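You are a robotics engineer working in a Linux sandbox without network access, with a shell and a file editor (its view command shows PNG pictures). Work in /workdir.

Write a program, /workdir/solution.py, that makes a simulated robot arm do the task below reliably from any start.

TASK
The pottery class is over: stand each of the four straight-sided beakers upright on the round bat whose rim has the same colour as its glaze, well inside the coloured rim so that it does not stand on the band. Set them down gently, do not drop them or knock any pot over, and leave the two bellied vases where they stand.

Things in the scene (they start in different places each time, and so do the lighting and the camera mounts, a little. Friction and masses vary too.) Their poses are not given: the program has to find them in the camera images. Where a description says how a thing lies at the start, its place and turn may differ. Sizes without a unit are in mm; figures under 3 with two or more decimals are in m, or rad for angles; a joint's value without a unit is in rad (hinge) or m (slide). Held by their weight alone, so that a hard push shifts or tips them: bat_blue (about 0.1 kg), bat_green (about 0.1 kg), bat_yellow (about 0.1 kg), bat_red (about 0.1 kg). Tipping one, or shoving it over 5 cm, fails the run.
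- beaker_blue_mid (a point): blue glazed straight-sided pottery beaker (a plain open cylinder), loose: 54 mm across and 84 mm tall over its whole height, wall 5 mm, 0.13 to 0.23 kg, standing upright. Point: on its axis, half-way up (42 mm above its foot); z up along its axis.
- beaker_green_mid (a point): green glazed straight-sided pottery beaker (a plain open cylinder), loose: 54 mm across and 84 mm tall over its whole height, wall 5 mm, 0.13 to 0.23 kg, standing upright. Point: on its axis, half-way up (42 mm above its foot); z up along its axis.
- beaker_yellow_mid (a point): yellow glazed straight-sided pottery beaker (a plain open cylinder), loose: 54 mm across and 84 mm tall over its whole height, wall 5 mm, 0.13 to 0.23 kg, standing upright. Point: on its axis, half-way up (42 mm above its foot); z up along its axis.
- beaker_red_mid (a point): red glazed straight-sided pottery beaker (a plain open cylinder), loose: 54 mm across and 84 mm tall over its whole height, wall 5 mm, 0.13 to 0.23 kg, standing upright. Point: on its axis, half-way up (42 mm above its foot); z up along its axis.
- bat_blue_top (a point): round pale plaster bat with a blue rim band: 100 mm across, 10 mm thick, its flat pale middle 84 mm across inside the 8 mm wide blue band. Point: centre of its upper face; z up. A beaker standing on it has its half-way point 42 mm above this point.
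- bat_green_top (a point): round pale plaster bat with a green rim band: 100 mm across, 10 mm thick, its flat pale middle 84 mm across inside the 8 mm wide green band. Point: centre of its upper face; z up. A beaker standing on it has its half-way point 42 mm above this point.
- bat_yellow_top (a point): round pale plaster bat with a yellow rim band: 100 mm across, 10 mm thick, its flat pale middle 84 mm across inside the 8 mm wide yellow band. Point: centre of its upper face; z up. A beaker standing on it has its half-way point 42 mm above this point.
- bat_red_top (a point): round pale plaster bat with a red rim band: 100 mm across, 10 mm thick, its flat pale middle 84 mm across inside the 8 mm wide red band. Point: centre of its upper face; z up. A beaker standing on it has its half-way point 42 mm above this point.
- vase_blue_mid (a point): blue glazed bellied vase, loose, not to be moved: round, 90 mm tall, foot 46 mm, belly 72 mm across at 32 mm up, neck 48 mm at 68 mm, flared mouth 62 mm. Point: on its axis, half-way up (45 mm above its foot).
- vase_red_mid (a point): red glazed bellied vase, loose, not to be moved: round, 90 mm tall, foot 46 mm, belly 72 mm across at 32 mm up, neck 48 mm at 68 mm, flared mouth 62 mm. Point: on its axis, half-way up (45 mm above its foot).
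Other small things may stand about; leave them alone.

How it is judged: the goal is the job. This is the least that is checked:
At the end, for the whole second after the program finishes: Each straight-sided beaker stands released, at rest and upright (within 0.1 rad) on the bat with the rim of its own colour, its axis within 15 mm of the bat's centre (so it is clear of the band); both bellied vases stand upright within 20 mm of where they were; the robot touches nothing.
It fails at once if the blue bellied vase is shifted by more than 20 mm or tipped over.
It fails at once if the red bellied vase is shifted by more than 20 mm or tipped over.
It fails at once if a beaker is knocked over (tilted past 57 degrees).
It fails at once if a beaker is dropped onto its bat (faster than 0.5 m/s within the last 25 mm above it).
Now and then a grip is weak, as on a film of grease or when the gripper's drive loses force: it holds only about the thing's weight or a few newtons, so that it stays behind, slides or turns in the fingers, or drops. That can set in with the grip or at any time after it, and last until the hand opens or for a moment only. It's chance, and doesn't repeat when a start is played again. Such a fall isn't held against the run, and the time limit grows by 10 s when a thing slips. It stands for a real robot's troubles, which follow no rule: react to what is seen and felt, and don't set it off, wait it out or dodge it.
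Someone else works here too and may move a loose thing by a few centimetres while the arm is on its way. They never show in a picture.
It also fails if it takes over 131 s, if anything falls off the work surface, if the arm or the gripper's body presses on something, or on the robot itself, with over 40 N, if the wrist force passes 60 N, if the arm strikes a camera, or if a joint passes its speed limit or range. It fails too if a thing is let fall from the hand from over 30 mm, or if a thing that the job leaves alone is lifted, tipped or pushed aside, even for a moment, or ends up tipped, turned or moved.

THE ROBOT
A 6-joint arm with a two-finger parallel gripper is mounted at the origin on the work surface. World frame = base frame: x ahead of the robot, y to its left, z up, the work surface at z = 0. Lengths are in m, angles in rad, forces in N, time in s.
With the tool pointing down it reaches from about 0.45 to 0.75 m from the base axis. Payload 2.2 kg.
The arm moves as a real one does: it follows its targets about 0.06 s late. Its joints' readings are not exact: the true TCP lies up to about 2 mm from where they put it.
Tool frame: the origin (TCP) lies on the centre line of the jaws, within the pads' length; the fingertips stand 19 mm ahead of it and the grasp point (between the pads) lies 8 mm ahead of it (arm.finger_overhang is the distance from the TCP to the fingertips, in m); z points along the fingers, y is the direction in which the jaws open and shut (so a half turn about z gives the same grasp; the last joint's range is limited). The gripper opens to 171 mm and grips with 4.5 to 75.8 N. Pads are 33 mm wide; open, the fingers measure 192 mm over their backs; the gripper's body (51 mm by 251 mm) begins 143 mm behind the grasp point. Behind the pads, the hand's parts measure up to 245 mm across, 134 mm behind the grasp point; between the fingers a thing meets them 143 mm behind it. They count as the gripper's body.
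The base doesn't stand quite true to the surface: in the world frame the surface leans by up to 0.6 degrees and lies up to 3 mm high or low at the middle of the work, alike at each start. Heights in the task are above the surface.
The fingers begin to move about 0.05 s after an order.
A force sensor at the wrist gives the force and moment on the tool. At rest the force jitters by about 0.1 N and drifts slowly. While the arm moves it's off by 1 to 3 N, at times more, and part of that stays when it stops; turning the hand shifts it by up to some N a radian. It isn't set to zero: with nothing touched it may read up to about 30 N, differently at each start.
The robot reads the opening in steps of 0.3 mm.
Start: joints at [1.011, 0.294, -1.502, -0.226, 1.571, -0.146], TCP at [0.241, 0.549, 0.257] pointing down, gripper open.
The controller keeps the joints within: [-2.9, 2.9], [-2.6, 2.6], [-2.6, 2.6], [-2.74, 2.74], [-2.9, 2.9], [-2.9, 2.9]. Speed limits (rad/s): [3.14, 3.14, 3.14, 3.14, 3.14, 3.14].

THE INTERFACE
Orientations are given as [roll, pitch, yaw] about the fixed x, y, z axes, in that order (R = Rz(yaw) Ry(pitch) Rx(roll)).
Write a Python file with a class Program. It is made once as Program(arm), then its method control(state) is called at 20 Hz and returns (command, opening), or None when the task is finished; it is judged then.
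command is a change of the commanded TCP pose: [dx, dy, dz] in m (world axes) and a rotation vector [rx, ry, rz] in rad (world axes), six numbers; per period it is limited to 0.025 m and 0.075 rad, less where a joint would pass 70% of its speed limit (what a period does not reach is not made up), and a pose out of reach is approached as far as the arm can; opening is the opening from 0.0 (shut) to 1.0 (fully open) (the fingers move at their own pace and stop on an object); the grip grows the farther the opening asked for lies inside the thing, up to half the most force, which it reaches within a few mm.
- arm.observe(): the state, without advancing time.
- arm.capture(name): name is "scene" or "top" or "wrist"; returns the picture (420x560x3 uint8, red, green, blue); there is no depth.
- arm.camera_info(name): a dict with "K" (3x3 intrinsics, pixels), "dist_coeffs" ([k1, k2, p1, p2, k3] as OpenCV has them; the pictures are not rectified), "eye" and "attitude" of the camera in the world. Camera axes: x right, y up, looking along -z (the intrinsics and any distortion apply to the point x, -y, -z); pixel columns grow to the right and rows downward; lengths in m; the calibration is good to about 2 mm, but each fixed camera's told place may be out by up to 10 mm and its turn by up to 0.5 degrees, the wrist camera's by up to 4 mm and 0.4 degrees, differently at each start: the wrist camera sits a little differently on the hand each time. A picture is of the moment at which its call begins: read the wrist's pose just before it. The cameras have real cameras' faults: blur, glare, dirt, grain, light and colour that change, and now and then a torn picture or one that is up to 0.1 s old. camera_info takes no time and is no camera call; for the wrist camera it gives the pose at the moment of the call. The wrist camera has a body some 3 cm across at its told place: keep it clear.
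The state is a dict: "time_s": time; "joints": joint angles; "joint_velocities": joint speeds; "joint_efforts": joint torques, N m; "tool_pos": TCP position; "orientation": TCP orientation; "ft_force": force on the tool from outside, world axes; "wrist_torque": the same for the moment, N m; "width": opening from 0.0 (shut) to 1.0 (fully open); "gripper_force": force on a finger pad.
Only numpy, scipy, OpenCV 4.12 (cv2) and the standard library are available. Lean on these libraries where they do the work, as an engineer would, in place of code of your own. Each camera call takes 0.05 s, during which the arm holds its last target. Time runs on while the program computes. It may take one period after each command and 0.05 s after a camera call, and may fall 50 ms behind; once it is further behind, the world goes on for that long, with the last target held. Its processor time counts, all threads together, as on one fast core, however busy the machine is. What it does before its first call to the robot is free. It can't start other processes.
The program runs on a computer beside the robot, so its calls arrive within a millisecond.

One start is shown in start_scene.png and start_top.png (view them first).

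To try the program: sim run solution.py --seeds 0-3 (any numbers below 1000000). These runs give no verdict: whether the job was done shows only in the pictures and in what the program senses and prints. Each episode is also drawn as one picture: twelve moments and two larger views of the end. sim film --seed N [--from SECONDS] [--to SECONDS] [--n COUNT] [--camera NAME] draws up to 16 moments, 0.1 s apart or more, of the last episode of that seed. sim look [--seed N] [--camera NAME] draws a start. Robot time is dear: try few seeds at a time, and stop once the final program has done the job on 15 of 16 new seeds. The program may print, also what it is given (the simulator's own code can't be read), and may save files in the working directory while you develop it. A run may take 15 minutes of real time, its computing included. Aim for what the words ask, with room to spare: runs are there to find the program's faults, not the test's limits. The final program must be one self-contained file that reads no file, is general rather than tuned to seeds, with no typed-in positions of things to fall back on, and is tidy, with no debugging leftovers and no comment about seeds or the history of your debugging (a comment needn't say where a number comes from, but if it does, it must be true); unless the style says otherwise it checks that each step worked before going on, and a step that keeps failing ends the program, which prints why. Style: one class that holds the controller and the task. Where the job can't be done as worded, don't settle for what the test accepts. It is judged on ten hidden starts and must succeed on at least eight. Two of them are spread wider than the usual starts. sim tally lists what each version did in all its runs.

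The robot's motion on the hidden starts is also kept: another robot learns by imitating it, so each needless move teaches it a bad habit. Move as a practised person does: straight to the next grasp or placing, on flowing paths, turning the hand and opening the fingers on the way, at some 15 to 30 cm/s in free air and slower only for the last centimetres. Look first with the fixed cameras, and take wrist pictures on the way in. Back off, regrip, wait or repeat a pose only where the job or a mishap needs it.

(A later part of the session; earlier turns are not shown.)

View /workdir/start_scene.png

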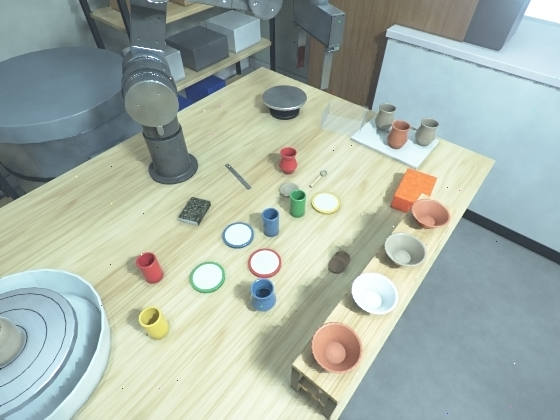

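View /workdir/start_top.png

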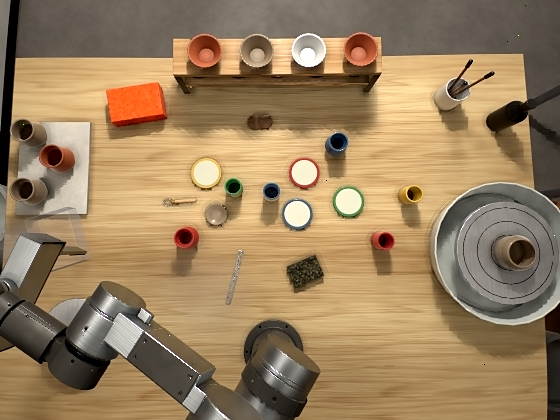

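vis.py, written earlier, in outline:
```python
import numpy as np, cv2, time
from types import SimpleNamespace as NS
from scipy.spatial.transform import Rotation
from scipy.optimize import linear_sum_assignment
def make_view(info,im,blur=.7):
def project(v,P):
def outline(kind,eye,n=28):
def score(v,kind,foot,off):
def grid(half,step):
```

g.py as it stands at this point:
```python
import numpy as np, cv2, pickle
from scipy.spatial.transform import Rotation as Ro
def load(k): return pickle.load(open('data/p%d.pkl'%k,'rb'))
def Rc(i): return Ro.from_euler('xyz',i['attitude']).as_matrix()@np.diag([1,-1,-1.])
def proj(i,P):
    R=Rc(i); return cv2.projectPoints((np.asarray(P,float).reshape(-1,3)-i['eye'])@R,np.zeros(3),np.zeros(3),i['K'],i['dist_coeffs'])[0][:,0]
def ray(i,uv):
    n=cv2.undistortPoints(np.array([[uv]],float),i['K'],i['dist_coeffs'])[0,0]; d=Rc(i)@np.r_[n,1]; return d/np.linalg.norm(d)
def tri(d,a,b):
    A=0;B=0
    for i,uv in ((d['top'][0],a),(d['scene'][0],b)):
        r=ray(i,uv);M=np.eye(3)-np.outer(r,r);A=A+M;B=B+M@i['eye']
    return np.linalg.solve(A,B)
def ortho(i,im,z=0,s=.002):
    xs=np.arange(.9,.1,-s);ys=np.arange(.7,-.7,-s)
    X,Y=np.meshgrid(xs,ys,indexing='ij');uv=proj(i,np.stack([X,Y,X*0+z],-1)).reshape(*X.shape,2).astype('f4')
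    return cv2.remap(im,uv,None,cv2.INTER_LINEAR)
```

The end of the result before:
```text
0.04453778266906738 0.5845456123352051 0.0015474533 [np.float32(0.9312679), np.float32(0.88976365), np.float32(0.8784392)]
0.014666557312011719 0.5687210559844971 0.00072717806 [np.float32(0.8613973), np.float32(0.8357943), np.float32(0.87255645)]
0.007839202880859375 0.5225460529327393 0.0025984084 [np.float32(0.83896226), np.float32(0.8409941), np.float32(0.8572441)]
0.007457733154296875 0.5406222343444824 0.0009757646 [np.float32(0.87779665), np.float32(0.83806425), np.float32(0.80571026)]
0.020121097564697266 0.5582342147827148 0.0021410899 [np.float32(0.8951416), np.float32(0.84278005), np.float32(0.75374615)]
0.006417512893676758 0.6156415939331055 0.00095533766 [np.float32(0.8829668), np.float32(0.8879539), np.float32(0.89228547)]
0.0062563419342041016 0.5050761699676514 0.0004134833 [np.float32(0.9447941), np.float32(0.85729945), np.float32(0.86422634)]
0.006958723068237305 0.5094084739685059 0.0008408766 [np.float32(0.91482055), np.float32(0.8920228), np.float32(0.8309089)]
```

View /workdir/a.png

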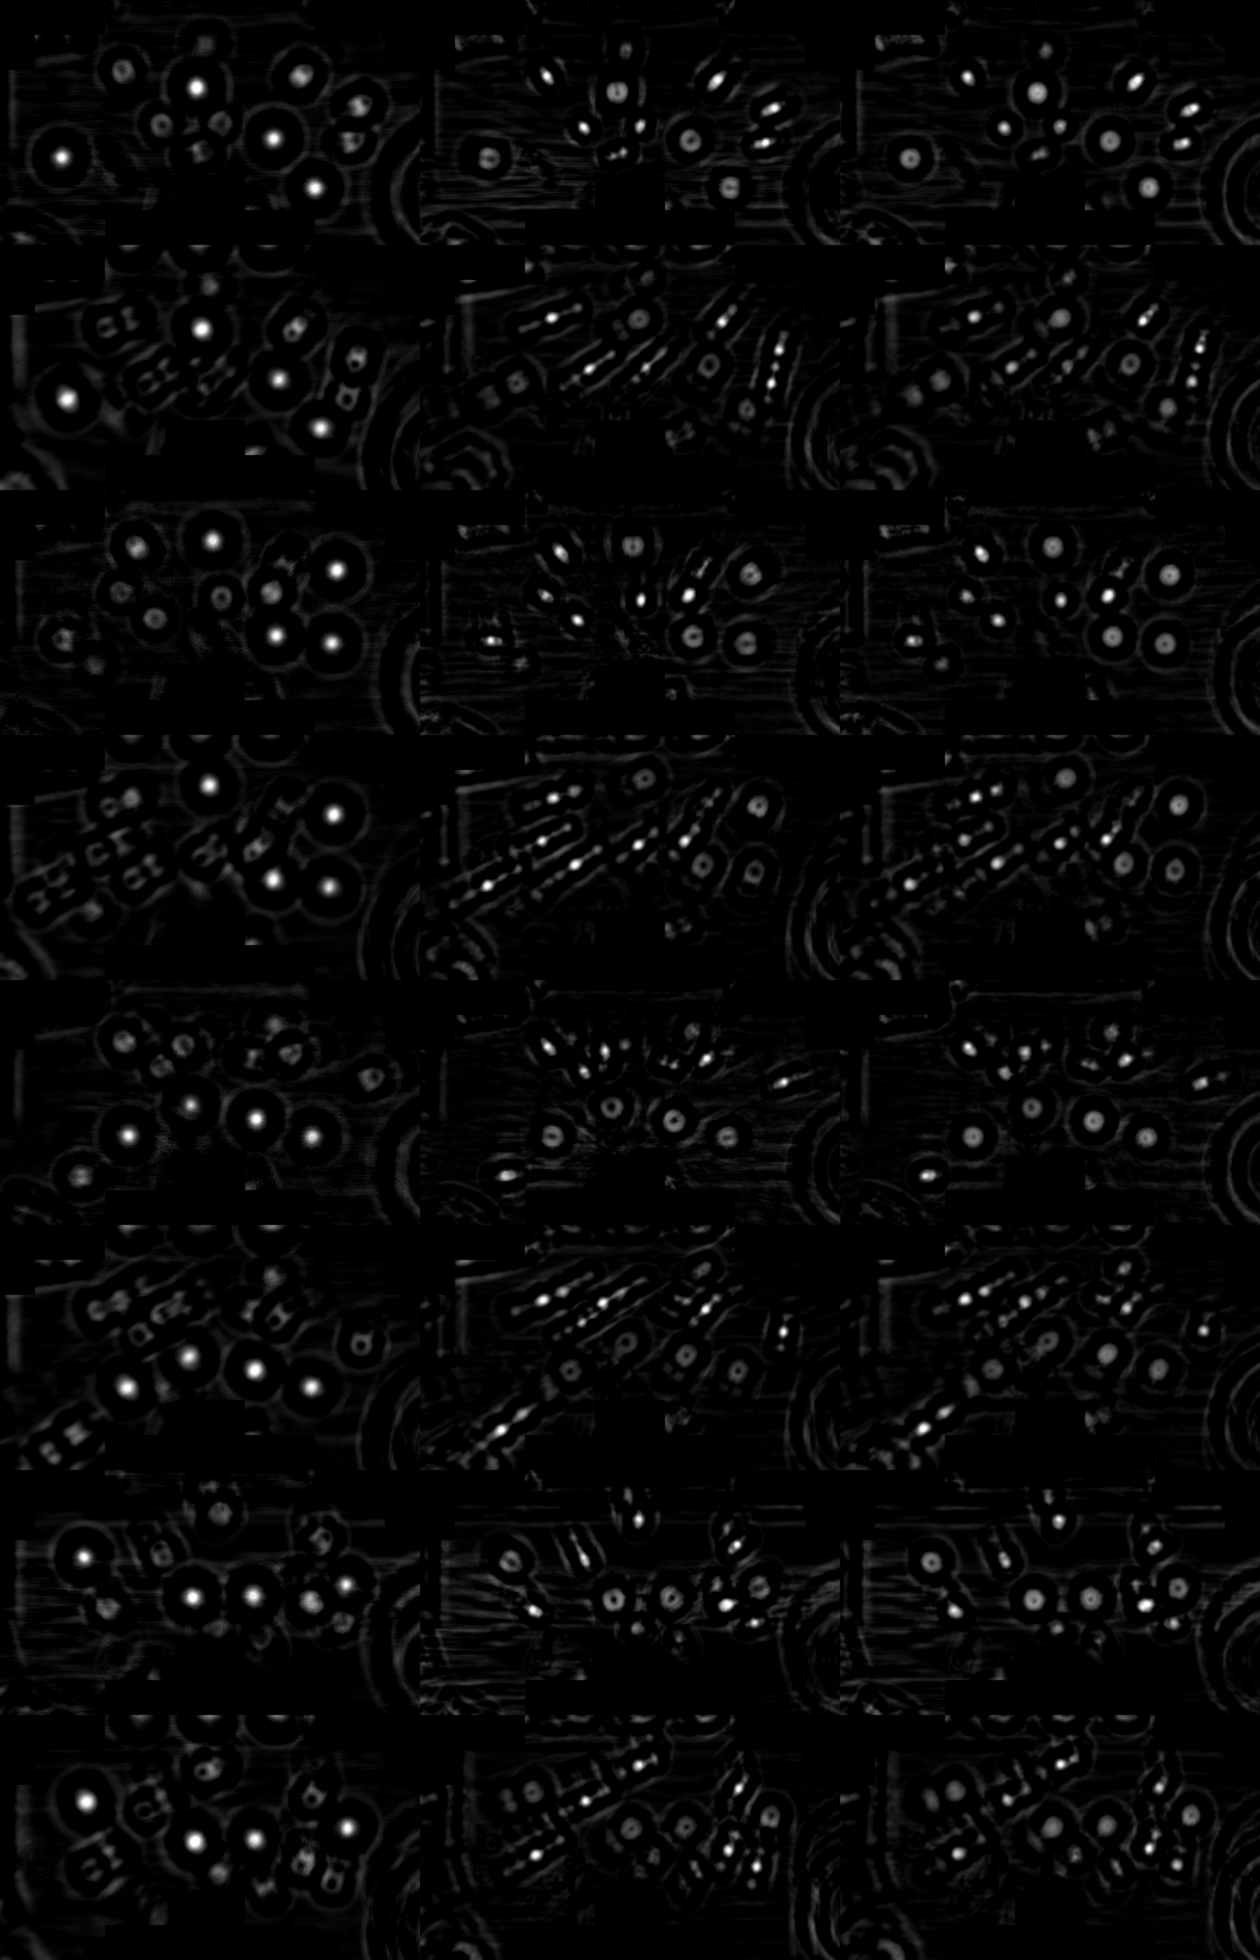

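```bash
cd /workdir; cat > vis2.py <<'E'
from vis import *
S=.006;N=16
def score(v,kind,foot,off,n=28):
    P,T=outline(kind,v.eye-foot,n);P=P+foot
    q=project(v,np.stack([P,P+1e-3*T,P+[1e-3,0,0],P+[0,1e-3,0],P+[0,0,1e-3]]));uv=q[0];t=q[1]-uv
    a=2*np.arctan2(t[:,1],t[:,0]);w=-np.c_[np.cos(a),np.sin(a)].astype('f4')
    m=(off.astype('f4')@((q[2:]-uv)*1e3).reshape(3,-1)+uv.ravel()).reshape(len(off),-1,2)
    e=cv2.remap(v.edge,m,None,cv2.INTER_LINEAR)
    return e.reshape(len(off),-1)@w.ravel()/len(P)
X=np.arange(7*N)*S+.18;Y=np.arange(12*N)*S-.573
G=np.stack(np.meshgrid(X,Y,[0.],indexing='ij'),-1)[:,:,0]
def smap(v,kind):
    M=np.zeros(G.shape[:2],'f4')
    for i in range(0,len(X),N):
        for j in range(0,len(Y),N):
            g=G[i:i+N,j:j+N].reshape(-1,3);c=g.mean(0)
            if .30<np.hypot(*c[:2])<.86: M[i:i+N,j:j+N]=score(v,kind,c,g-c,16).reshape(N,N)
    r=np.hypot(G[...,0],G[...,1])
    return np.maximum(M,0)*((r>.34)&(r<.81))
def tint(v,kind,foot):
    a=np.arange(24)*np.pi/12;ring=np.c_[np.cos(a),np.sin(a),0*a]
    if kind=='bat': P=ring*.046+[0,0,.01]
    else: P=np.concatenate([ring*.023+[0,0,.084],ring*.018+[0,0,.06],ring*.018+[0,0,.03]])
    s=lambda P:np.median(cv2.remap(v.f,project(v,(P+foot)[None]),None,cv2.INTER_LINEAR,borderMode=cv2.BORDER_REPLICATE)[0],0)
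    return s(P)-s(np.concatenate([ring*r for r in(.07,.1,.13)]))
def survey(vs):
    M=[[smap(v,k) for k in('bat','beaker')] for v in vs]
    c=sum(cv2.matchTemplate(np.pad(b**3,7),a**3,cv2.TM_CCORR) for a,b in zip(*M))
    sh=np.array(np.unravel_index(c.argmax(),c.shape))-7
    k=np.ones((3,3),'u1')
    F=np.max([cv2.GaussianBlur(cv2.dilate(a,k)+cv2.dilate(np.roll(b,-sh,(0,1)),k),(3,3),0) for a,b in zip(*M)],0)
    out=[]
    g=grid(.012,.002)
    for _ in range(13):
        i,j=np.unravel_index(F.argmax(),F.shape);f=F[i,j];cv2.circle(F,(int(j),int(i)),11,0,-1)
        r={}
        for kind in PROFILE:
            r[kind]=[]
            for v,o in zip(vs,(np.zeros(3),np.r_[sh*S,0])):
                p=G[i,j]+o;s=score(v,kind,p,g);p=p+g[s.argmax()]
                r[kind].append((p,s.max(),tint(v,kind,p)))
        out.append((f,G[i,j],r))
    return sh,out
E
cat > t.py <<'E'
from g import *
from vis2 import *
import matplotlib; matplotlib.use('Agg')
E
python3 -c "
from g import *
from vis2 import *
np.set_printoptions(precision=2,suppress=True,sign=' ',floatmode='fixed')
for k in (0,2,4,6,8,9,10):
  d=load(k);t=time.time()
  sh,out=survey([make_view(*d[n]) for n in('top','scene')]);print(k,sh,time.time()-t)
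  for f,p,r in out:
    kk=max(r,key=lambda q:r[q][0][1]+r[q][1][1])
    print('  %.2f'%f,p[:2],'%6s'%kk,*[np.array([x[1] for x in r[q]]) for q in r],'|',*[x[2][1:] for x in r[kk]])
"
```

```text
0 [ 2 -3] 0.49220871925354004
  1.76 [ 0.59  0.04]    bat [ 0.41  0.11] [ 0.55  0.15] [ 0.95  0.87] | [ 0.57 -0.14] [ 0.22  0.01]
  1.69 [ 0.44 -0.39] beaker [ 0.90  0.86] [ 0.72  0.57] [ 0.32  0.18] | [ 0.94 -0.25] [ 0.49 -0.08]
  1.65 [ 0.40  0.42]    bat [ 0.35  0.13] [ 0.38  0.18] [ 0.86  0.82] | [-0.25  0.06] [-0.17  0.08]
  1.59 [ 0.63  0.24] beaker [ 0.82  0.82] [ 0.74  0.63] [ 0.25  0.16] | [-0.36  0.61] [-0.14  0.23]
  1.57 [ 0.49  0.13] beaker [ 0.83  0.77] [ 0.64  0.50] [ 0.17  0.14] | [-0.39 -0.04] [-0.23  0.09]
  1.56 [ 0.45 -0.18]    bat [ 0.29  0.09] [ 0.35  0.04] [ 0.84  0.72] | [-0.18  0.33] [-0.09  0.20]
  1.54 [ 0.54 -0.41]   vase [ 0.87  0.77] [ 0.85  0.84] [ 0.46  0.26] | [-0.48  0.81] [-0.28  0.45]
  1.53 [ 0.31 -0.30]    bat [ 0.36  0.12] [ 0.47  0.14] [ 0.81  0.74] | [-0.03 -0.11] [-0.01 -0.04]
  1.53 [ 0.62 -0.25]   vase [ 0.84  0.79] [ 0.89  0.87] [ 0.48  0.37] | [ 1.33 -0.29] [ 0.58 -0.06]
  1.16 [ 0.49 -0.03] beaker [ 0.61  0.60] [ 0.52  0.32] [ 0.17  0.16] | [ 0.09 -0.49] [ 0.04 -0.13]
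  0.55 [ 0.43  0.04]    bat [ 0.20  0.07] [ 0.25  0.05] [ 0.32  0.22] | [ 0.01  0.00] [ 0.02  0.01]
  0.44 [ 0.72  0.00]    bat [ 0.26  0.10] [ 0.30  0.07] [ 0.18  0.26] | [-0.00  0.02] [-0.01  0.01]
  0.43 [ 0.56 -0.03] beaker [ 0.16  0.22] [ 0.14  0.17] [ 0.03  0.04] | [-0.00  0.00] [ 0.01 -0.00]
2 [-1  1] 0.4431140422821045
  1.77 [ 0.63  0.25]    bat [ 0.40  0.16] [ 0.51  0.23] [ 0.95  0.87] | [ 0.61 -0.26] [ 0.28 -0.00]
  1.74 [ 0.67  0.03] beaker [ 0.93  0.90] [ 0.76  0.65] [ 0.31  0.15] | [ 1.33 -0.34] [ 0.65 -0.21]
  1.73 [ 0.50  0.26]    bat [ 0.34  0.16] [ 0.40  0.22] [ 0.89  0.85] | [-0.13  0.30] [-0.10  0.20]
  1.60 [ 0.46  0.08] beaker [ 0.83  0.86] [ 0.61  0.65] [ 0.14  0.14] | [-0.16 -0.22] [-0.35 -0.01]
  1.57 [ 0.62 -0.28]    bat [ 0.29  0.28] [ 0.41  0.26] [ 0.78  0.86] | [-0.19  0.00] [-0.24  0.08]
  1.56 [ 0.51 -0.23] beaker [ 0.79  0.82] [ 0.67  0.58] [ 0.22  0.09] | [ 0.25  0.27] [-0.05  0.23]
  1.54 [ 0.36  0.34]   vase [ 0.83  0.81] [ 0.86  0.89] [ 0.49  0.32] | [ 1.35 -0.27] [ 0.67 -0.20]
  1.49 [ 0.32 -0.26]   vase [ 0.84  0.75] [ 0.82  0.78] [ 0.40  0.18] | [ 0.67  0.27] [-0.00  0.25]
  1.46 [ 0.42 -0.12] beaker [ 0.74  0.80] [ 0.56  0.48] [ 0.18  0.20] | [ 0.42 -0.70] [ 0.14 -0.29]
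  1.37 [ 0.61 -0.15]    bat [ 0.34  0.19] [ 0.44  0.17] [ 0.72  0.72] | [ 0.04 -0.13] [ 0.03 -0.07]
  0.60 [ 0.50 -0.03] beaker [ 0.48  0.21] [ 0.36  0.23] [ 0.24  0.30] | [ 0.27 -0.16] [ 0.01 -0.02]
  0.51 [ 0.52 -0.49]    bat [ 0.12  0.06] [ 0.11  0.06] [ 0.27  0.28] | [ 0.01 -0.00] [ 0.01 -0.00]
  0.48 [ 0.41  0.28]   vase [ 0.17  0.41] [ 0.13  0.48] [ 0.13  0.10] | [-0.00  0.00] [ 0.29 -0.13]
4 [ 0  1] 0.42677807807922363
  1.77 [ 0.61 -0.24]    bat [ 0.39  0.32] [ 0.46  0.37] [ 0.90  0.90] | [ 0.45 -0.13] [ 0.36 -0.05]
  1.76 [ 0.50 -0.22] beaker [ 0.92  0.89] [ 0.77  0.58] [ 0.25  0.16] | [ 1.44 -0.39] [ 0.71 -0.21]
  1.64 [ 0.43  0.40]    bat [ 0.34  0.12] [ 0.36  0.15] [ 0.85  0.84] | [-0.08  0.28] [-0.07  0.19]
  1.59 [ 0.47  0.11]    bat [ 0.32  0.16] [ 0.36  0.19] [ 0.85  0.77] | [-0.25  0.03] [-0.17  0.07]
  1.58 [ 0.56  0.35]   vase [ 0.84  0.82] [ 0.92  0.85] [ 0.46  0.27] | [ 1.84 -0.70] [ 0.86 -0.31]
  1.50 [ 0.56  0.01] beaker [ 0.79  0.74] [ 0.55  0.43] [ 0.15  0.11] | [-0.02 -0.38] [-0.16 -0.11]
  1.49 [ 0.49 -0.46]   vase [ 0.85  0.75] [ 0.86  0.81] [ 0.46  0.26] | [-0.37  0.70] [-0.27  0.47]
  1.49 [ 0.45 -0.12] beaker [ 0.76  0.77] [ 0.59  0.49] [ 0.15  0.21] | [ 0.30 -0.66] [ 0.15 -0.37]
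  1.48 [ 0.58  0.18] beaker [ 0.79  0.73] [ 0.59  0.45] [ 0.23  0.13] | [ 0.43  0.20] [ 0.15  0.13]
  1.25 [ 0.47  0.26]    bat [ 0.38  0.19] [ 0.41  0.22] [ 0.72  0.51] | [ 0.06 -0.12] [ 0.01 -0.00]
  0.68 [ 0.60 -0.12] beaker [ 0.38  0.38] [ 0.40  0.14] [ 0.25  0.21] | [ 0.22 -0.15] [ 0.15 -0.07]
  0.64 [ 0.51  0.18] beaker [ 0.26  0.41] [ 0.22  0.41] [ 0.09  0.15] | [ 0.01 -0.01] [-0.02  0.03]
  0.53 [ 0.58  0.28]   vase [ 0.16  0.35] [ 0.18  0.39] [ 0.15  0.02] | [-0.06  0.02] [ 0.64 -0.28]
6 [-1  2] 0.4975569248199463
  1.77 [ 0.45 -0.40]    bat [ 0.39  0.20] [ 0.46  0.11] [ 0.94  0.89] | [ 0.56 -0.21] [ 0.29 -0.00]
  1.76 [ 0.33  0.30]    bat [ 0.36  0.12] [ 0.41  0.22] [ 0.91  0.86] | [-0.39  0.06] [-0.21  0.08]
  1.75 [ 0.28 -0.36]    bat [ 0.35  0.10] [ 0.38  0.10] [ 0.90  0.87] | [-0.24  0.37] [-0.19  0.27]
  1.73 [ 0.59  0.20] beaker [ 0.90  0.84] [ 0.69  0.62] [ 0.27  0.24] | [ 1.14 -0.32] [ 0.40 -0.06]
  1.52 [ 0.70  0.01] beaker [ 0.82  0.79] [ 0.73  0.58] [ 0.27  0.07] | [-0.52  0.03] [-0.33  0.07]
  1.49 [ 0.51  0.30]   vase [ 0.83  0.73] [ 0.86  0.78] [ 0.44  0.27] | [-0.25  0.63] [-0.29  0.38]
  1.49 [ 0.66 -0.08] beaker [ 0.79  0.78] [ 0.74  0.61] [ 0.30  0.17] | [-0.25  0.49] [-0.21  0.28]
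  1.39 [ 0.49  0.04] beaker [ 0.77  0.68] [ 0.52  0.45] [ 0.20  0.15] | [ 0.29 -0.72] [ 0.04 -0.14]
  1.39 [ 0.44 -0.18]    bat [ 0.33  0.09] [ 0.42  0.09] [ 0.78  0.66] | [-0.00 -0.17] [-0.03 -0.03]
  1.32 [ 0.68 -0.26]   vase [ 0.78  0.68] [ 0.87  0.77] [ 0.47  0.34] | [ 1.29 -0.31] [ 0.28  0.02]
  0.59 [ 0.60  0.06]   vase [ 0.31  0.16] [ 0.43  0.22] [ 0.30  0.31] | [-0.02  0.07] [-0.01  0.02]
  0.46 [ 0.59 -0.47] beaker [ 0.19  0.35] [ 0.07  0.33] [ 0.25  0.21] | [ 0.21 -0.19] [ 0.09 -0.02]
  0.42 [ 0.46  0.37]    bat [ 0.08  0.11] [ 0.05  0.13] [ 0.19  0.23] | [ 0.01 -0.01] [-0.05  0.08]
8 [-3  1] 0.4923837184906006
  1.79 [ 0.45 -0.13]    bat [ 0.33  0.11] [ 0.38  0.10] [ 0.91  0.90] | [ 0.59 -0.26] [ 0.29 -0.04]
  1.72 [ 0.62 -0.22] beaker [ 0.88  0.90] [ 0.69  0.60] [ 0.22  0.24] | [ 1.00 -0.39] [ 0.60 -0.18]
  1.58 [ 0.40  0.23]    bat [ 0.31  0.17] [ 0.35  0.23] [ 0.83  0.80] | [-0.24  0.05] [-0.16  0.05]
  1.55 [ 0.65  0.07] beaker [ 0.73  0.86] [ 0.59  0.60] [ 0.27  0.20] | [-0.58 -0.16] [-0.27 -0.07]
  1.46 [ 0.56 -0.45] beaker [ 0.77  0.81] [ 0.55  0.62] [ 0.25  0.22] | [-0.14  0.35] [-0.22  0.36]
  1.43 [ 0.65  0.24] beaker [ 0.75  0.80] [ 0.75  0.81] [ 0.30  0.24] | [-0.25  0.47] [-0.14  0.28]
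  1.42 [ 0.41 -0.30]    bat [ 0.33  0.09] [ 0.39  0.11] [ 0.71  0.75] | [ 0.04 -0.11] [ 0.02 -0.09]
  1.41 [ 0.28  0.36]   vase [ 0.61  0.84] [ 0.77  0.89] [ 0.37  0.26] | [ 0.81 -0.19] [ 0.71 -0.25]
  1.31 [ 0.49  0.05]    bat [ 0.21  0.10] [ 0.26  0.11] [ 0.69  0.70] | [-0.03  0.19] [-0.08  0.17]
  1.22 [ 0.59  0.13] beaker [ 0.68  0.56] [ 0.46  0.33] [ 0.19  0.24] | [ 0.30 -0.67] [ 0.13 -0.33]
  0.64 [ 0.68  0.18]   vase [ 0.19  0.50] [ 0.23  0.54] [ 0.07  0.18] | [ 0.15 -0.21] [ 0.02  0.05]
  0.64 [ 0.68  0.01] beaker [ 0.27  0.45] [ 0.21  0.36] [ 0.11  0.11] | [ 0.14 -0.21] [-0.04 -0.04]
  0.59 [ 0.73 -0.18]    bat [ 0.22  0.16] [ 0.23  0.06] [ 0.29  0.32] | [ 0.02 -0.05] [ 0.01  0.00]
9 [ 2  0] 0.49049973487854004
  1.74 [ 0.59 -0.27]    bat [ 0.35  0.27] [ 0.38  0.22] [ 0.88  0.88] | [-0.19  0.34] [-0.13  0.27]
  1.73 [ 0.38 -0.23]    bat [ 0.39  0.16] [ 0.49  0.17] [ 0.88  0.90] | [ 0.42 -0.12] [ 0.32 -0.03]
  1.70 [ 0.49 -0.12]    bat [ 0.35  0.09] [ 0.40  0.05] [ 0.88  0.87] | [-0.33  0.04] [-0.22  0.06]
  1.69 [ 0.52 -0.02] beaker [ 0.87  0.88] [ 0.71  0.64] [ 0.28  0.22] | [ 1.14 -0.23] [ 0.75 -0.24]
  1.61 [ 0.53  0.21] beaker [ 0.86  0.80] [ 0.73  0.62] [ 0.28  0.24] | [-0.28  0.47] [-0.22  0.35]
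  1.51 [ 0.42 -0.40]    bat [ 0.37  0.07] [ 0.44  0.08] [ 0.82  0.72] | [-0.02 -0.12] [-0.03 -0.06]
  1.50 [ 0.62  0.20]   vase [ 0.86  0.74] [ 0.87  0.74] [ 0.49  0.30] | [-0.44  0.64] [-0.29  0.41]
  1.48 [ 0.60  0.31] beaker [ 0.84  0.68] [ 0.67  0.50] [ 0.26  0.02] | [-0.61  0.06] [-0.43  0.02]
  1.48 [ 0.56 -0.42]   vase [ 0.81  0.80] [ 0.88  0.83] [ 0.50  0.18] | [ 1.20 -0.21] [ 0.97 -0.27]
  1.41 [ 0.59  0.04] beaker [ 0.71  0.74] [ 0.61  0.53] [ 0.30  0.23] | [ 0.21 -0.37] [ 0.06 -0.40]
  0.58 [ 0.36  0.30]    bat [ 0.36  0.08] [ 0.33  0.11] [ 0.26  0.34] | [ 0.03 -0.03] [ 0.04 -0.01]
  0.47 [ 0.65  0.14] beaker [ 0.25  0.40] [ 0.15  0.47] [ 0.08  0.10] | [ 0.00 -0.00] [-0.16  0.27]
  0.46 [ 0.67  0.27]    bat [ 0.15  0.21] [ 0.08  0.21] [ 0.18  0.24] | [ 0.00 -0.01] [ 0.01 -0.01]
10 [ 0 -1] 0.500659704208374
  1.84 [ 0.49  0.05]    bat [ 0.34  0.14] [ 0.40  0.17] [ 0.95  0.91] | [ 0.36 -0.21] [ 0.33 -0.06]
  1.69 [ 0.60  0.36]    bat [ 0.32  0.17] [ 0.36  0.24] [ 0.89  0.83] | [-0.13 -0.11] [-0.19  0.06]
  1.69 [ 0.64 -0.31] beaker [ 0.86  0.89] [ 0.59  0.62] [ 0.22  0.24] | [ 0.35 -0.19] [ 0.59 -0.17]
  1.61 [ 0.45  0.27] beaker [ 0.82  0.84] [ 0.69  0.61] [ 0.31  0.23] | [-0.30 -0.06] [-0.43  0.00]
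  1.54 [ 0.52 -0.39]    bat [ 0.26  0.27] [ 0.32  0.15] [ 0.82  0.85] | [-0.04  0.08] [-0.13  0.25]
  1.52 [ 0.46 -0.28]   vase [ 0.84  0.79] [ 0.86  0.84] [ 0.47  0.29] | [ 0.64 -0.27] [ 0.90 -0.24]
  1.49 [ 0.71 -0.03] beaker [ 0.78  0.79] [ 0.72  0.82] [ 0.25  0.20] | [-0.14  0.15] [-0.33  0.45]
  1.48 [ 0.49 -0.13]    bat [ 0.32  0.09] [ 0.38  0.10] [ 0.75  0.74] | [ 0.00 -0.16] [ 0.02 -0.09]
  1.44 [ 0.41 -0.36] beaker [ 0.72  0.81] [ 0.55  0.55] [ 0.20  0.14] | [-0.08  0.08] [-0.17  0.28]
  1.43 [ 0.60  0.13] beaker [ 0.70  0.79] [ 0.49  0.58] [ 0.19  0.21] | [ 0.05 -0.27] [ 0.12 -0.39]
  0.56 [ 0.41 -0.03]   vase [ 0.37  0.15] [ 0.39  0.19] [ 0.22  0.34] | [ 0.00 -0.03] [-0.01  0.04]
  0.54 [ 0.52 -0.24]   vase [ 0.39  0.15] [ 0.36  0.19] [ 0.06  0.12] | [ 0.13 -0.22] [ 0.00 -0.01]
  0.51 [ 0.77 -0.00]   vase [ 0.28  0.22] [ 0.35  0.22] [ 0.08  0.02] | [ 0.15 -0.18] [ 0.01 -0.01]
```

```bash
cd /workdir; cat > solution.py <<'E'
"""Stand four glazed beakers on the bats of their colour.

Things are found by matching their projected outlines to the colour edges of a
picture: first in the two fixed cameras, then in wrist pictures on the way in.
The task is a generator that yields one command per control period.
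"""
from itertools import permutations, product
from types import SimpleNamespace

import cv2
import numpy as np
from scipy.optimize import linear_sum_assignment
from scipy.spatial.transform import Rotation

# Things: (radius, height) profiles and the radius of the inner edge on top, in m.
PROFILE = {
    "beaker": np.array([[0.027, 0.0], [0.027, 0.084]]),
    "vase": np.array([[0.023, 0.0], [0.032, 0.014], [0.036, 0.032],
                      [0.032, 0.050], [0.024, 0.068], [0.031, 0.090]]),
    "bat": np.array([[0.050, 0.0], [0.050, 0.010]]),
}
INNER_RADIUS = {"beaker": 0.022, "vase": 0.026, "bat": 0.042}
BEAKER_WIDTH = 0.054
BAT_HEIGHT = 0.010
POT_HEIGHT = 0.094

# Colour: log RGB is mixed into (brightness, red-green, blue-yellow); a glaze
# is a direction in the last two, taken relative to the wood around it.
LOG_LEVELS = np.log(np.arange(256) + 12.0).astype(np.float32)
COLOUR_MIX = np.array([[0.15, 0.15, 0.15], [1, -1, 0], [-0.4, -0.4, 0.8]], np.float32)
HUE = {"red": -0.2, "blue": 1.9, "green": 3.2, "yellow": -1.4}
THINGS = (list(product(("beaker", "bat"), HUE)) + [("vase", "red"), ("vase", "blue")])

# Hand and motion.
PERIOD = 0.05
FULL_OPENING = 0.171
APPROACH_OPENING = 0.090
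GRIP_OPENING = 0.044
GRASP_HEIGHT = 0.057        # TCP above the foot: the pads hold above the centre of mass
SPEED = 0.27
ACCELERATION = 0.8
TURN_RATE = 1.1
TOUCH_SPEED = 0.02
UP = np.array([0.0, 0.0, 1.0])


class Program:
    def __init__(self, arm):
        cv2.setNumThreads(1)
        self.arm = arm
        self.state = arm.observe()
        self.pos = np.array(self.state["tool_pos"])     # commanded TCP position
        self.attitude = self.tool_rotation()            # commanded TCP rotation
        self.yaw = self.state["orientation"][2]
        self.velocity = np.zeros(3)
        self.opening = FULL_OPENING
        self.things = {}        # (kind, colour) -> position of the centre of its foot
        self.held = None        # foot of the held beaker in the tool frame
        self.job = self.run()

    def control(self, state):
        self.state = state
        try:
            return next(self.job, None)
        except RuntimeError as reason:
            print("Stopped:", reason)
            return None

    # ------------------------------------------------------------------ task

    def run(self):
        self.survey()
        todo = list(HUE)
        while todo:
            colour = self.next_colour(todo)
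            for _ in range(4):
                if (yield from self.pick(colour)) and (yield from self.place(colour)):
                    break
            else:
                raise RuntimeError(f"could not move the {colour} beaker")
            todo.remove(colour)
        yield from self.rise(0.15)
        self.look("wrist"); self.look("scene"); self.look("top")
        print("Done.")

    def next_colour(self, todo):
        """First beaker of the order with the least empty travel."""
        def travel(order):
            starts = [self.pos] + [self.things["bat", c] for c in order]
            return sum(np.linalg.norm((self.things["beaker", c] - p)[:2])
                       for c, p in zip(order, starts))
        return min(permutations(todo), key=travel)[0]

    def pick(self, colour):
        key = ("beaker", colour)
        goal = self.things[key] + GRASP_HEIGHT * UP
        yaw = self.choose_yaw(goal, key)
        cruise = max(0.155, self.pos[2])
        path = self.arch(goal, cruise, (0.120, 0.06), (0.125, max(0.06, 2 * (cruise - 0.125))))
        marks = [0.24, 0.16, 0.11, 0.075, 0.055]
        self.opening = APPROACH_OPENING
        for left in self.follow(path, yaw, lambda: self.things[key] + GRASP_HEIGHT * UP):
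            yield self.command()
            if marks and left < marks[0]:
                marks = [m for m in marks if m < left]
                self.track(self.look("wrist"), key)
        self.opening = GRIP_OPENING
        for i in range(30):
            yield self.command()
            if self.state["gripper_force"] > 20:
                break
        self.note("grip", i, self.state["width"] * FULL_OPENING, self.state["gripper_force"])
        self.held = self.tool_rotation().T @ (self.things[key] - self.state["tool_pos"])
        self.track_held(self.look("wrist"))
        return abs(self.state["width"] * FULL_OPENING - BEAKER_WIDTH) < 0.004

    def place(self, colour):
        key, bat = ("beaker", colour), ("bat", colour)
        yaw = self.choose_yaw(self.things[bat], key)

        def goal():
            offset = self.pointing_down(yaw) @ self.held
            return self.things[bat] + (BAT_HEIGHT + 0.008) * UP - offset
        path = self.carry_path(goal(), key)
        marks = [0.8, 0.7, 0.6, 0.5, 0.4, 0.3, 0.2, 0.13, 0.08, 0.04, 0.015]
        for left in self.follow(path, yaw, goal, TOUCH_SPEED):
            yield self.command()
            if self.state["width"] * FULL_OPENING < 0.048:
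                for _ in range(20):
                    yield self.command()
                self.look("wrist"); self.look("scene"); self.look("top")
                raise RuntimeError("dropped")
            if marks and left < marks[0]:
                marks = [m for m in marks if m < left]
                view = self.look("wrist")
                self.track_held(view)
                if left < 0.21:
                    self.track(view, bat)
        base = self.state["ft_force"][2]
        for i in range(30):
            self.pos = self.pos - TOUCH_SPEED * PERIOD * UP
            yield self.command()
            if self.state["ft_force"][2] - base > 3:
                break
        self.note("touch", i, self.state["tool_pos"], self.state["ft_force"][2] - base)
        self.pos[2] = self.state["tool_pos"][2]
        self.opening = APPROACH_OPENING
        for i in range(20):
            yield self.command()
            if self.state["width"] * FULL_OPENING > 0.066:
                break
        self.things[key] = self.things[bat] + BAT_HEIGHT * UP
        self.held = None
        return True

    def note(self, *a):
        print("%.2f" % self.state["time_s"], *[np.round(x, 4) if not isinstance(x, (str, tuple)) else x for x in a])

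    # ---------------------------------------------------------------- motion

    def tool_rotation(self):
        return Rotation.from_euler("xyz", self.state["orientation"]).as_matrix()

    @staticmethod
    def pointing_down(yaw):
        return Rotation.from_euler("xyz", [np.pi, 0.0, yaw]).as_matrix()

    def command(self):
        """The change that takes the arm's target to self.pos and self.yaw."""
        if not hasattr(self, "sent"):
            self.sent = np.array(self.state["tool_pos"])
        wanted = self.pointing_down(self.yaw)
        turn = Rotation.from_matrix(wanted @ self.attitude.T).as_rotvec()
        step = self.pos - self.sent
        self.sent, self.attitude = self.pos.copy(), wanted
        return np.r_[step, turn], self.opening / FULL_OPENING

    def rise(self, height):
        path = np.linspace(self.pos, np.r_[self.pos[:2], max(height, self.pos[2] + 0.001)], 30)
        for _ in self.follow(path, self.yaw):
            yield self.command()

    def follow(self, path, yaw, goal=None, end_speed=0.0):
        """Advance the target along a path, a period at a time; yields the distance left.

        The path bends smoothly toward goal() as that is measured anew.
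        """
        along = np.r_[0, np.cumsum(np.linalg.norm(np.diff(path, axis=0), axis=1))]
        s = np.linspace(0, along[-1], max(int(along[-1] / 0.003), 4))
        points = np.stack([np.interp(s, along, c) for c in path.T], 1)
        flat = np.r_[0, np.cumsum(np.linalg.norm(np.diff(points[:, :2], axis=0), axis=1))]
        share = flat / flat[-1] if flat[-1] > 1e-3 else s / s[-1]
        yaws = self.yaw + (yaw - self.yaw) * share ** 2 * (3 - 2 * share)
        bend = np.linalg.norm(np.gradient(np.gradient(points, s, axis=0), s, axis=0), axis=1)
        limit = np.minimum.reduce([np.full(len(s), SPEED), np.sqrt(1.0 / (bend + 1e-6)),
                                   TURN_RATE / (np.abs(np.gradient(yaws, s)) + 1e-6)])
        limit[0], limit[-1] = 0.0, end_speed
        speed = np.sqrt((limit ** 2 + 2 * ACCELERATION * np.abs(s[:, None] - s)).min(1))
        times = np.r_[0, np.cumsum(2 * np.diff(s) / (speed[1:] + speed[:-1]))]
        shift, drift = np.zeros(3), np.zeros(3)
        t = 0.0
        while True:
            error = (goal() - path[-1] - shift) if goal else np.zeros(3)
            drift = 0.3 * drift + 0.4 * error * min(1.0, 0.012 / (np.linalg.norm(error) + 1e-9))
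            shift += drift
            t += PERIOD
            self.pos = np.array([np.interp(t, times, c) for c in points.T]) + shift
            self.yaw = np.interp(t, times, yaws)
            yield s[-1] - np.interp(t, times, s)
            if t >= times[-1] and np.linalg.norm(error) < 0.0015:
                return

    def arch(self, goal, cruise, leave, arrive, bulge=(0.0, 0.0)):
        """Up, across and down, with rounded corners.

        leave and arrive are (height up to which the path is vertical, length of
        the corner); bulge holds two sine amplitudes of a sideways detour.
        """
        chord = (goal - self.pos)[:2]
        length = max(np.linalg.norm(chord), 1e-4)
        t = np.linspace(0, 1, 14)[:, None]

        def corner(foot, vertical, run):
            bottom = min(max(vertical, foot), cruise)
            curve = ((1 - t) ** 2 * [0, bottom] + 2 * t * (1 - t) * [0, cruise]
                     + t ** 2 * [run, cruise])
            return np.vstack([[0, foot], curve])
        scale = min(1.0, length / (leave[1] + arrive[1])) / length
        up = corner(self.pos[2], leave[0], leave[1] * scale)
        down = corner(goal[2], arrive[0], arrive[1] * scale)[::-1] * [-1, 1] + [1, 0]
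        u, z = np.vstack([up, np.linspace(up[-1], down[0], 40)[1:-1], down]).T
        side = bulge[0] * np.sin(np.pi * u) + bulge[1] * np.sin(2 * np.pi * u)
        xy = self.pos[:2] + np.outer(u, chord) + np.outer(side / length, [-chord[1], chord[0]])
        radius = np.linalg.norm(xy, axis=1)
        inner = min(0.44, radius[0], radius[-1]) - 0.02
        soft = np.logaddexp(0, (inner - radius) / 0.015) * 0.015
        soft -= soft[0] * (1 - u) + soft[-1] * u
        return np.c_[xy * (1 + soft / radius)[:, None], z]

    def pots(self, without):
        """Positions and radii of the standing pots but one."""
        keys = [k for k in self.things if k[0] != "bat" and k != without]
        return (np.array([self.things[k][:2] for k in keys]),
                np.array([PROFILE[k[0]][:, 0].max() for k in keys]))

    def carry_path(self, goal, key):
        """The shortest carry that passes the other pots, around them by preference."""
        centres, radii = self.pots(key)
        low, high = (GRASP_HEIGHT + 0.03, 0.05), (GRASP_HEIGHT + 0.085, 0.04)
        options = [(GRASP_HEIGHT + 0.06, low, low, b) for b in
                   product(np.linspace(-0.12, 0.12, 13), (-0.04, -0.02, 0, 0.02, 0.04))]
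        options += [(GRASP_HEIGHT + 0.125, a, b, (0, 0)) for a, b in
                    product((high, (low[0], 0.1)), repeat=2)]

        def cost(path):
            gap = np.linalg.norm(path[:, None, :2] - centres, axis=2) - radii - BEAKER_WIDTH / 2
            wanted = np.minimum(0.045, np.minimum(gap[0], gap[-1]) - 0.002)
            beside = path[:, 2] - GRASP_HEIGHT < POT_HEIGHT + 0.015
            radius = np.linalg.norm(path[:, :2], axis=1)
            return (np.linalg.norm(np.diff(path, axis=0), axis=1).sum()
                    + 20 * max(0, (wanted - gap[beside]).max())
                    + 20 * max(0, radius.max() - max(0.70, radius[0], radius[-1])))
        return min((self.arch(goal, *option) for option in options), key=cost)

    def choose_yaw(self, spot, key):
        """The least turn of the hand that keeps the open fingers clear of other pots."""
        centres, radii = self.pots(key)
        yaws = self.yaw + np.radians(np.arange(-180, 181, 5))
        yaws = yaws[np.abs(yaws - np.arctan2(spot[1], spot[0])) < 2.2]
        ahead = np.c_[np.cos(yaws), np.sin(yaws)]
        across = np.c_[-np.sin(yaws), np.cos(yaws)]
        rel = (centres - spot[:2]).T
        gap = np.hypot(np.maximum(np.abs(ahead @ rel) - 0.02, 0),
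                       np.maximum(np.abs(across @ rel) - APPROACH_OPENING / 2 - 0.018, 0)) - radii
        # The wide body of the hand stays over the work area, clear of what stands behind it.
        reach = np.maximum(*(np.linalg.norm(spot[:2] + end * across, axis=1)
                             for end in (-0.126, 0.126))) + 0.025
        cost = (np.abs(yaws - self.yaw) + 60 * np.maximum(0.04 - gap.min(1), 0)
                + 300 * np.maximum(0.012 - gap.min(1), 0) + 150 * np.maximum(reach - 0.81, 0))
        return yaws[cost.argmin()]

    # ---------------------------------------------------------------- vision

    def look(self, name):
        """Take a picture and prepare its colour and edge maps."""
        self.state = self.arm.observe()
        info = self.arm.camera_info(name)
        image = self.arm.capture(name)
        wrist = name == "wrist"
        view = SimpleNamespace(
            name=name, K=np.array(info["K"]), distortion=info["dist_coeffs"],
            eye=np.array(info["eye"]),
            axes=Rotation.from_euler("xyz", info["attitude"]).as_matrix() * [1, -1, -1],
            tcp=np.array(self.state["tool_pos"]), tool=self.tool_rotation())
        view.colour = cv2.GaussianBlur(cv2.transform(cv2.LUT(image, LOG_LEVELS), COLOUR_MIX),
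                                       (0, 0), 1.3 if wrist else 0.7)
        gx = cv2.Sobel(view.colour, -1, 1, 0, scale=1 / 8)
        gy = cv2.Sobel(view.colour, -1, 0, 1, scale=1 / 8)
        xx, yy, xy = (cv2.transform(a * b, np.ones((1, 3), np.float32))
                      for a, b in ((gx, gx), (gy, gy), (gx, gy)))
        # Edge direction as a doubled angle, its length saturating above the wood's grain.
        energy = xx + yy
        weight = 1 / (energy + 6 * np.median(energy[100:310:4, 100:460:4])
                      + (5e-5 if wrist else 2e-4))
        view.edges = cv2.merge([(xx - yy) * weight, 2 * xy * weight, np.ones_like(xx)])
        if wrist:
            self.hide_hand(view)
        return view

    def hide_hand(self, view):
        """Blank the fingers and the gripper's body in a wrist picture."""
        half = self.state["width"] * FULL_OPENING / 2
        for side in (-1, 1):
            corners = [[x * width, side * (half + y), z]
                       for z, width, back in ((0.021, 0.019, 0.013), (-0.12, 0.024, 0.035))
                       for x in (-1, 1) for y in (-0.003, back)]
            self.hide(view, view.tcp + np.array(corners) @ view.tool.T)
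        view.edges[316:] = 0

    def hide(self, view, points):
        hull = cv2.convexHull(np.stack(self.project(view, points), -1).astype(np.int32))
        cv2.fillConvexPoly(view.edges, hull, (0, 0, 0))

    @staticmethod
    def project(view, points, offsets=None):
        """Pixel columns and rows of world points; with offsets, one row of them for each."""
        local = ((points - view.eye) @ view.axes).T.astype(np.float32)
        if offsets is not None:
            local = local[:, None] + (offsets @ view.axes).T.astype(np.float32)[..., None]
        depth = np.maximum(local[2], 0.01)
        x, y = local[0] / depth, local[1] / depth
        r2 = np.minimum(x * x + y * y, 1.0)
        gain = 1 + r2 * (float(view.distortion[0]) + r2 * float(view.distortion[1]))
        (fx, _, cx), (_, fy, cy) = view.K[:2].tolist()
        return x * gain * fx + cx, y * gain * fy + cy

    @staticmethod
    def ring(radius, height, count=24):
        angle = np.arange(count) * 2 * np.pi / count
        return np.c_[radius * np.cos(angle), radius * np.sin(angle), np.full(count, height)]

    def outline(self, kind, eye, count):
        """Points on the edges of an upright thing that are seen from eye, in its own frame."""
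        profile = PROFILE[kind]
        z = np.linspace(0, profile[-1, 1], 2 if kind == "bat" else 9)
        r = np.interp(z, profile[:, 1], profile[:, 0])
        cosine = (r + np.gradient(r, z) * (eye[2] - z)) / max(np.hypot(*eye[:2]), 1e-6)
        grazed = np.abs(cosine) < 1
        angles = np.arctan2(eye[1], eye[0]) + np.outer((-1, 1), np.arccos(cosine[grazed]))
        sides = [np.c_[r[grazed] * np.cos(a), r[grazed] * np.sin(a), z[grazed]] for a in angles]
        points = np.vstack(sides + [self.ring(r[i], z[i], count) for i in {0, r.argmax()}])
        way = (z - points[:, 2:]) / (eye[2] - points[:, 2:])
        sight = points[:, None, :2] + way[..., None] * (eye[:2] - points[:, None, :2])
        seen = (np.linalg.norm(sight, axis=2) > r - 2e-4).all(1)
        return np.vstack([points[seen], self.ring(r[-1], z[-1], count),
                          self.ring(INNER_RADIUS[kind], z[-1], count)])

    def match(self, view, kind, foot, offsets, count=28):
        """How well the edges follow a thing's outline (1 at best), at foot + each offset."""
        points = self.outline(kind, view.eye - foot, count)
        u, v = self.project(view, foot + points)
        u2, v2 = self.project(view, foot + points + 0.03 * np.cross(UP, points))
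        angle = 2 * np.arctan2(v2 - v, u2 - u)
        edges = cv2.remap(view.edges, *self.project(view, foot + points, offsets),
                          cv2.INTER_LINEAR)
        agreement = -edges[..., 0] @ np.cos(angle) - edges[..., 1] @ np.sin(angle)
        return agreement / np.maximum(edges[..., 2].sum(1), 0.4 * len(points))

    @staticmethod
    def grid(reach, step, height=0.0):
        flat = np.arange(-round(reach / step), round(reach / step) + 1) * step
        up = np.arange(-round(height / step / 2), round(height / step / 2) + 1) * step * 2
        return np.stack(np.meshgrid(flat, flat, up, indexing="ij"), -1).reshape(-1, 3)

    def fit(self, view, kind, foot, *grids):
        """The best place of a thing over ever finer grids, and its match."""
        for offsets in grids:
            scores = self.match(view, kind, foot, offsets)
            foot = foot + offsets[scores.argmax()]
        return foot, scores.max()

    def tint(self, view, kind, foot):
        """Chroma of a thing's glaze relative to the wood around it."""
        def sample(*rings):
            u, v = self.project(view, foot + np.vstack([self.ring(*ring) for ring in rings]))
            return np.median(cv2.remap(view.colour, u[None], v[None], cv2.INTER_LINEAR,
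                                       borderMode=cv2.BORDER_REPLICATE)[0], axis=0)[1:]
        glaze = (sample((0.046, BAT_HEIGHT)) if kind == "bat"
                 else sample((0.023, 0.084), (0.018, 0.06), (0.018, 0.03)))
        return glaze - sample((0.07, 0), (0.10, 0), (0.13, 0))

    def match_map(self, view, kind, floor):
        """Match at each point of a grid on the table, worked out tile by tile."""
        result = np.zeros(floor.shape[:2], np.float32)
        for i, j in product(range(0, floor.shape[0], 16), range(0, floor.shape[1], 16)):
            tile = floor[i:i + 16, j:j + 16].reshape(-1, 3)
            centre = tile.mean(0)
            if 0.30 < np.linalg.norm(centre) < 0.86:
                result[i:i + 16, j:j + 16] = self.match(view, kind, centre, tile - centre,
                                                        16).reshape(16, 16)
        radius = np.linalg.norm(floor, axis=2)
        return np.maximum(result, 0) * ((radius > 0.34) & (radius < 0.81))

    def survey(self):
        """Find and name all ten things in the two fixed cameras."""
        cell = 0.006
        floor = np.stack(np.meshgrid(0.15 + np.arange(112) * cell, (np.arange(192) - 95.5) * cell,
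                                     [0.0], indexing="ij"), -1)[:, :, 0]
        views = [self.look("top"), self.look("scene")]
        top, scene = ([self.match_map(v, kind, floor) for kind in ("bat", "beaker")] for v in views)
        # The cameras' mounting errors shift their maps against each other.
        overlap = sum(cv2.matchTemplate(np.pad(b ** 3, 7), a ** 3, cv2.TM_CCORR)
                      for a, b in zip(top, scene))
        shift = np.array(np.unravel_index(overlap.argmax(), overlap.shape)) - 7
        both = np.max([cv2.GaussianBlur(cv2.dilate(a, None)
                                        + cv2.dilate(np.roll(b, -shift, (0, 1)), None), (3, 3), 0)
                       for a, b in zip(top, scene)], axis=0)
        near = self.grid(0.012, 0.002)
        places, shapes, merits = [], [], []
        for _ in range(len(THINGS) + 3):
            i, j = np.unravel_index(both.argmax(), both.shape)
            cv2.circle(both, (int(j), int(i)), 11, 0, -1)
            seeds = floor[i, j], floor[i, j] + np.r_[shift * cell, 0]
            place, shape, tint = {}, {}, {}
            for kind in PROFILE:
                fits = [self.fit(v, kind, p, near) for v, p in zip(views, seeds)]
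                place[kind] = np.mean([p for p, _ in fits], axis=0)
                shape[kind] = np.mean([score for _, score in fits])
                chroma = sum(self.tint(v, kind, p) for v, (p, _) in zip(views, fits))
                tint[kind] = chroma / (np.linalg.norm(chroma) + 0.2)
            places.append(place)
            shapes.append(shape)
            merits.append([shape[kind] + 0.3 * tint[kind] @ [np.cos(HUE[c]), np.sin(HUE[c])]
                           for kind, c in THINGS])
        for spot, thing in zip(*linear_sum_assignment(np.array(merits), maximize=True)):
            key = THINGS[thing]
            self.things[key] = places[spot][key[0]]
            self.note(key, self.things[key], shapes[spot][key[0]], merits[spot][thing])

    def track(self, view, key):
        foot, score = self.fit(view, key[0], self.things[key], self.grid(0.054, 0.003),
                               self.grid(0.004, 0.001, 0.012), self.grid(0.001, 0.0005, 0.002))
        self.note(key, foot, score, "tcp", view.tcp)
        if score > 0.5:
            self.things[key] = np.r_[foot[:2], self.things[key][2]]

    def track_held(self, view):
        foot, score = self.fit(view, "beaker", view.tcp + view.tool @ self.held,
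                               self.grid(0.010, 0.002, 0.032), self.grid(0.002, 0.0005, 0.004))
        held = view.tool.T @ (foot - view.tcp)
        self.note("held", held, score, self.state["gripper_force"])
        if score > 0.4:
            self.held = held
        self.hide(view, foot + np.vstack([self.ring(0.030, 0), self.ring(0.030, 0.084)]))
E
cat > logtail.py <<'E'

import pickle as _pk, os as _os, time as _tm
class _Arm:
    def __init__(s,a,log): s.a=a;s.log=log;s.finger_overhang=a.finger_overhang
    def observe(s): s.st=s.a.observe(); return s.st
    def camera_info(s,n): s.i=s.a.camera_info(n); return s.i
    def capture(s,n):
        im=s.a.capture(n); s.log['pics'].append((n,s.i,s.st,im)); return im
_P=Program
class Program(_P):
    def __init__(s,arm):
        _os.makedirs('logs',exist_ok=True)
        s.lg={'pics':[],'st':[]}; s.fn='logs/r%d.pkl'%_tm.time_ns()
        s.f=open(s.fn,'wb'); s.np=0
        super().__init__(_Arm(arm,s.lg))
        print('LOG',s.fn)
    def control(s,st):
        t=_tm.process_time()
        r=super().control(st)
        _pk.dump(('st',st,s.pos.copy(),s.yaw,s.opening,_tm.process_time()-t,{k:v.copy() for k,v in s.things.items()},None if s.held is None else s.held.copy()),s.f)
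        for p in s.lg['pics']: _pk.dump(('pic',)+p+({k:v.copy() for k,v in s.things.items()},None if s.held is None else s.held.copy()),s.f)
        s.lg['pics'].clear(); s.f.flush()
        return r
E
cat > lg.py <<'E'
import pickle,glob,numpy as np,cv2
def files(): return sorted(glob.glob('logs/r*.pkl'))
def read(f):
    if isinstance(f,int): f=files()[f]
    S=[];P=[];h=open(f,'rb')
    while True:
        try: r=pickle.load(h)
        except Exception: break
        (S if r[0]=='st' else P).append(r[1:])
    return S,P
class Fake:
    finger_overhang=.019
    def __init__(s,d=None): s.d=d
    def observe(s): return s.d['state']
    def camera_info(s,n): return s.d[n][0]
    def capture(s,n): return s.d[n][1]
def sheet(ims,fn,c=4,f=.7):
    ims=[cv2.resize(i,None,fx=f,fy=f,interpolation=cv2.INTER_AREA) for i in ims]
    while len(ims)%c: ims.append(ims[0]*0)
    cv2.imwrite(fn,np.vstack([np.hstack(ims[i:i+c]) for i in range(0,len(ims),c)])[...,::-1])
E
python3 -c "
from g import load
from lg import *
import solution as S,time
p=S.Program(Fake(load(0)));t=time.time();p.survey();print(time.time()-t)
p.pos=p.things['beaker','red']+[0,0,.057];t=time.time();q=p.carry_path(p.things['bat','red']+[0,0,.07],('beaker','red'));print(time.time()-t,q[::6].round(3))
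t=time.time();v=p.look('wrist');print(time.time()-t);p.track(v,('bat','green'));print(time.time()-t)
im=load(0)['wrist'][1].copy();im[v.edges[...,2]==0]+=60;cv2.imwrite('a.png',im[...,::-1])
"
```

View /workdir/a.png

```text
0.15 ('bat', 'red') [0.601 0.028 0.   ] 0.911 1.151
0.15 ('beaker', 'red') [ 0.446 -0.398  0.   ] 0.8807 1.1447
0.15 ('bat', 'green') [0.403 0.413 0.   ] 0.8369 1.0289
0.15 ('beaker', 'blue') [0.636 0.228 0.   ] 0.8193 1.063
0.15 ('beaker', 'green') [0.488 0.123 0.   ] 0.8022 1.0268
0.15 ('bat', 'blue') [ 0.455 -0.192  0.   ] 0.7824 1.0047
0.15 ('vase', 'blue') [ 0.546 -0.422  0.   ] 0.842 1.0997
0.15 ('bat', 'yellow') [ 0.322 -0.307  0.   ] 0.7767 0.906
0.15 ('vase', 'red') [ 0.625 -0.259  0.   ] 0.8809 1.1528
0.15 ('beaker', 'yellow') [ 0.496 -0.042  0.   ] 0.6062 0.8344
0.4558537006378174
0.014614105224609375 [[ 0.446 -0.398  0.057]
 [ 0.445 -0.39   0.106]
 [ 0.44  -0.358  0.116]
 [ 0.441 -0.304  0.117]
 [ 0.459 -0.253  0.117]
 [ 0.497 -0.209  0.117]
 [ 0.543 -0.168  0.117]
 [ 0.583 -0.125  0.117]
 [ 0.605 -0.075  0.117]
 [ 0.607 -0.02   0.117]
 [ 0.603  0.016  0.108]
 [ 0.601  0.028  0.087]]
0.007457733154296875
0.15 ('bat', 'green') [0.4035 0.401  0.    ] 0.9298 tcp [0.2405 0.5479 0.2563]
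0.01605987548828125
```

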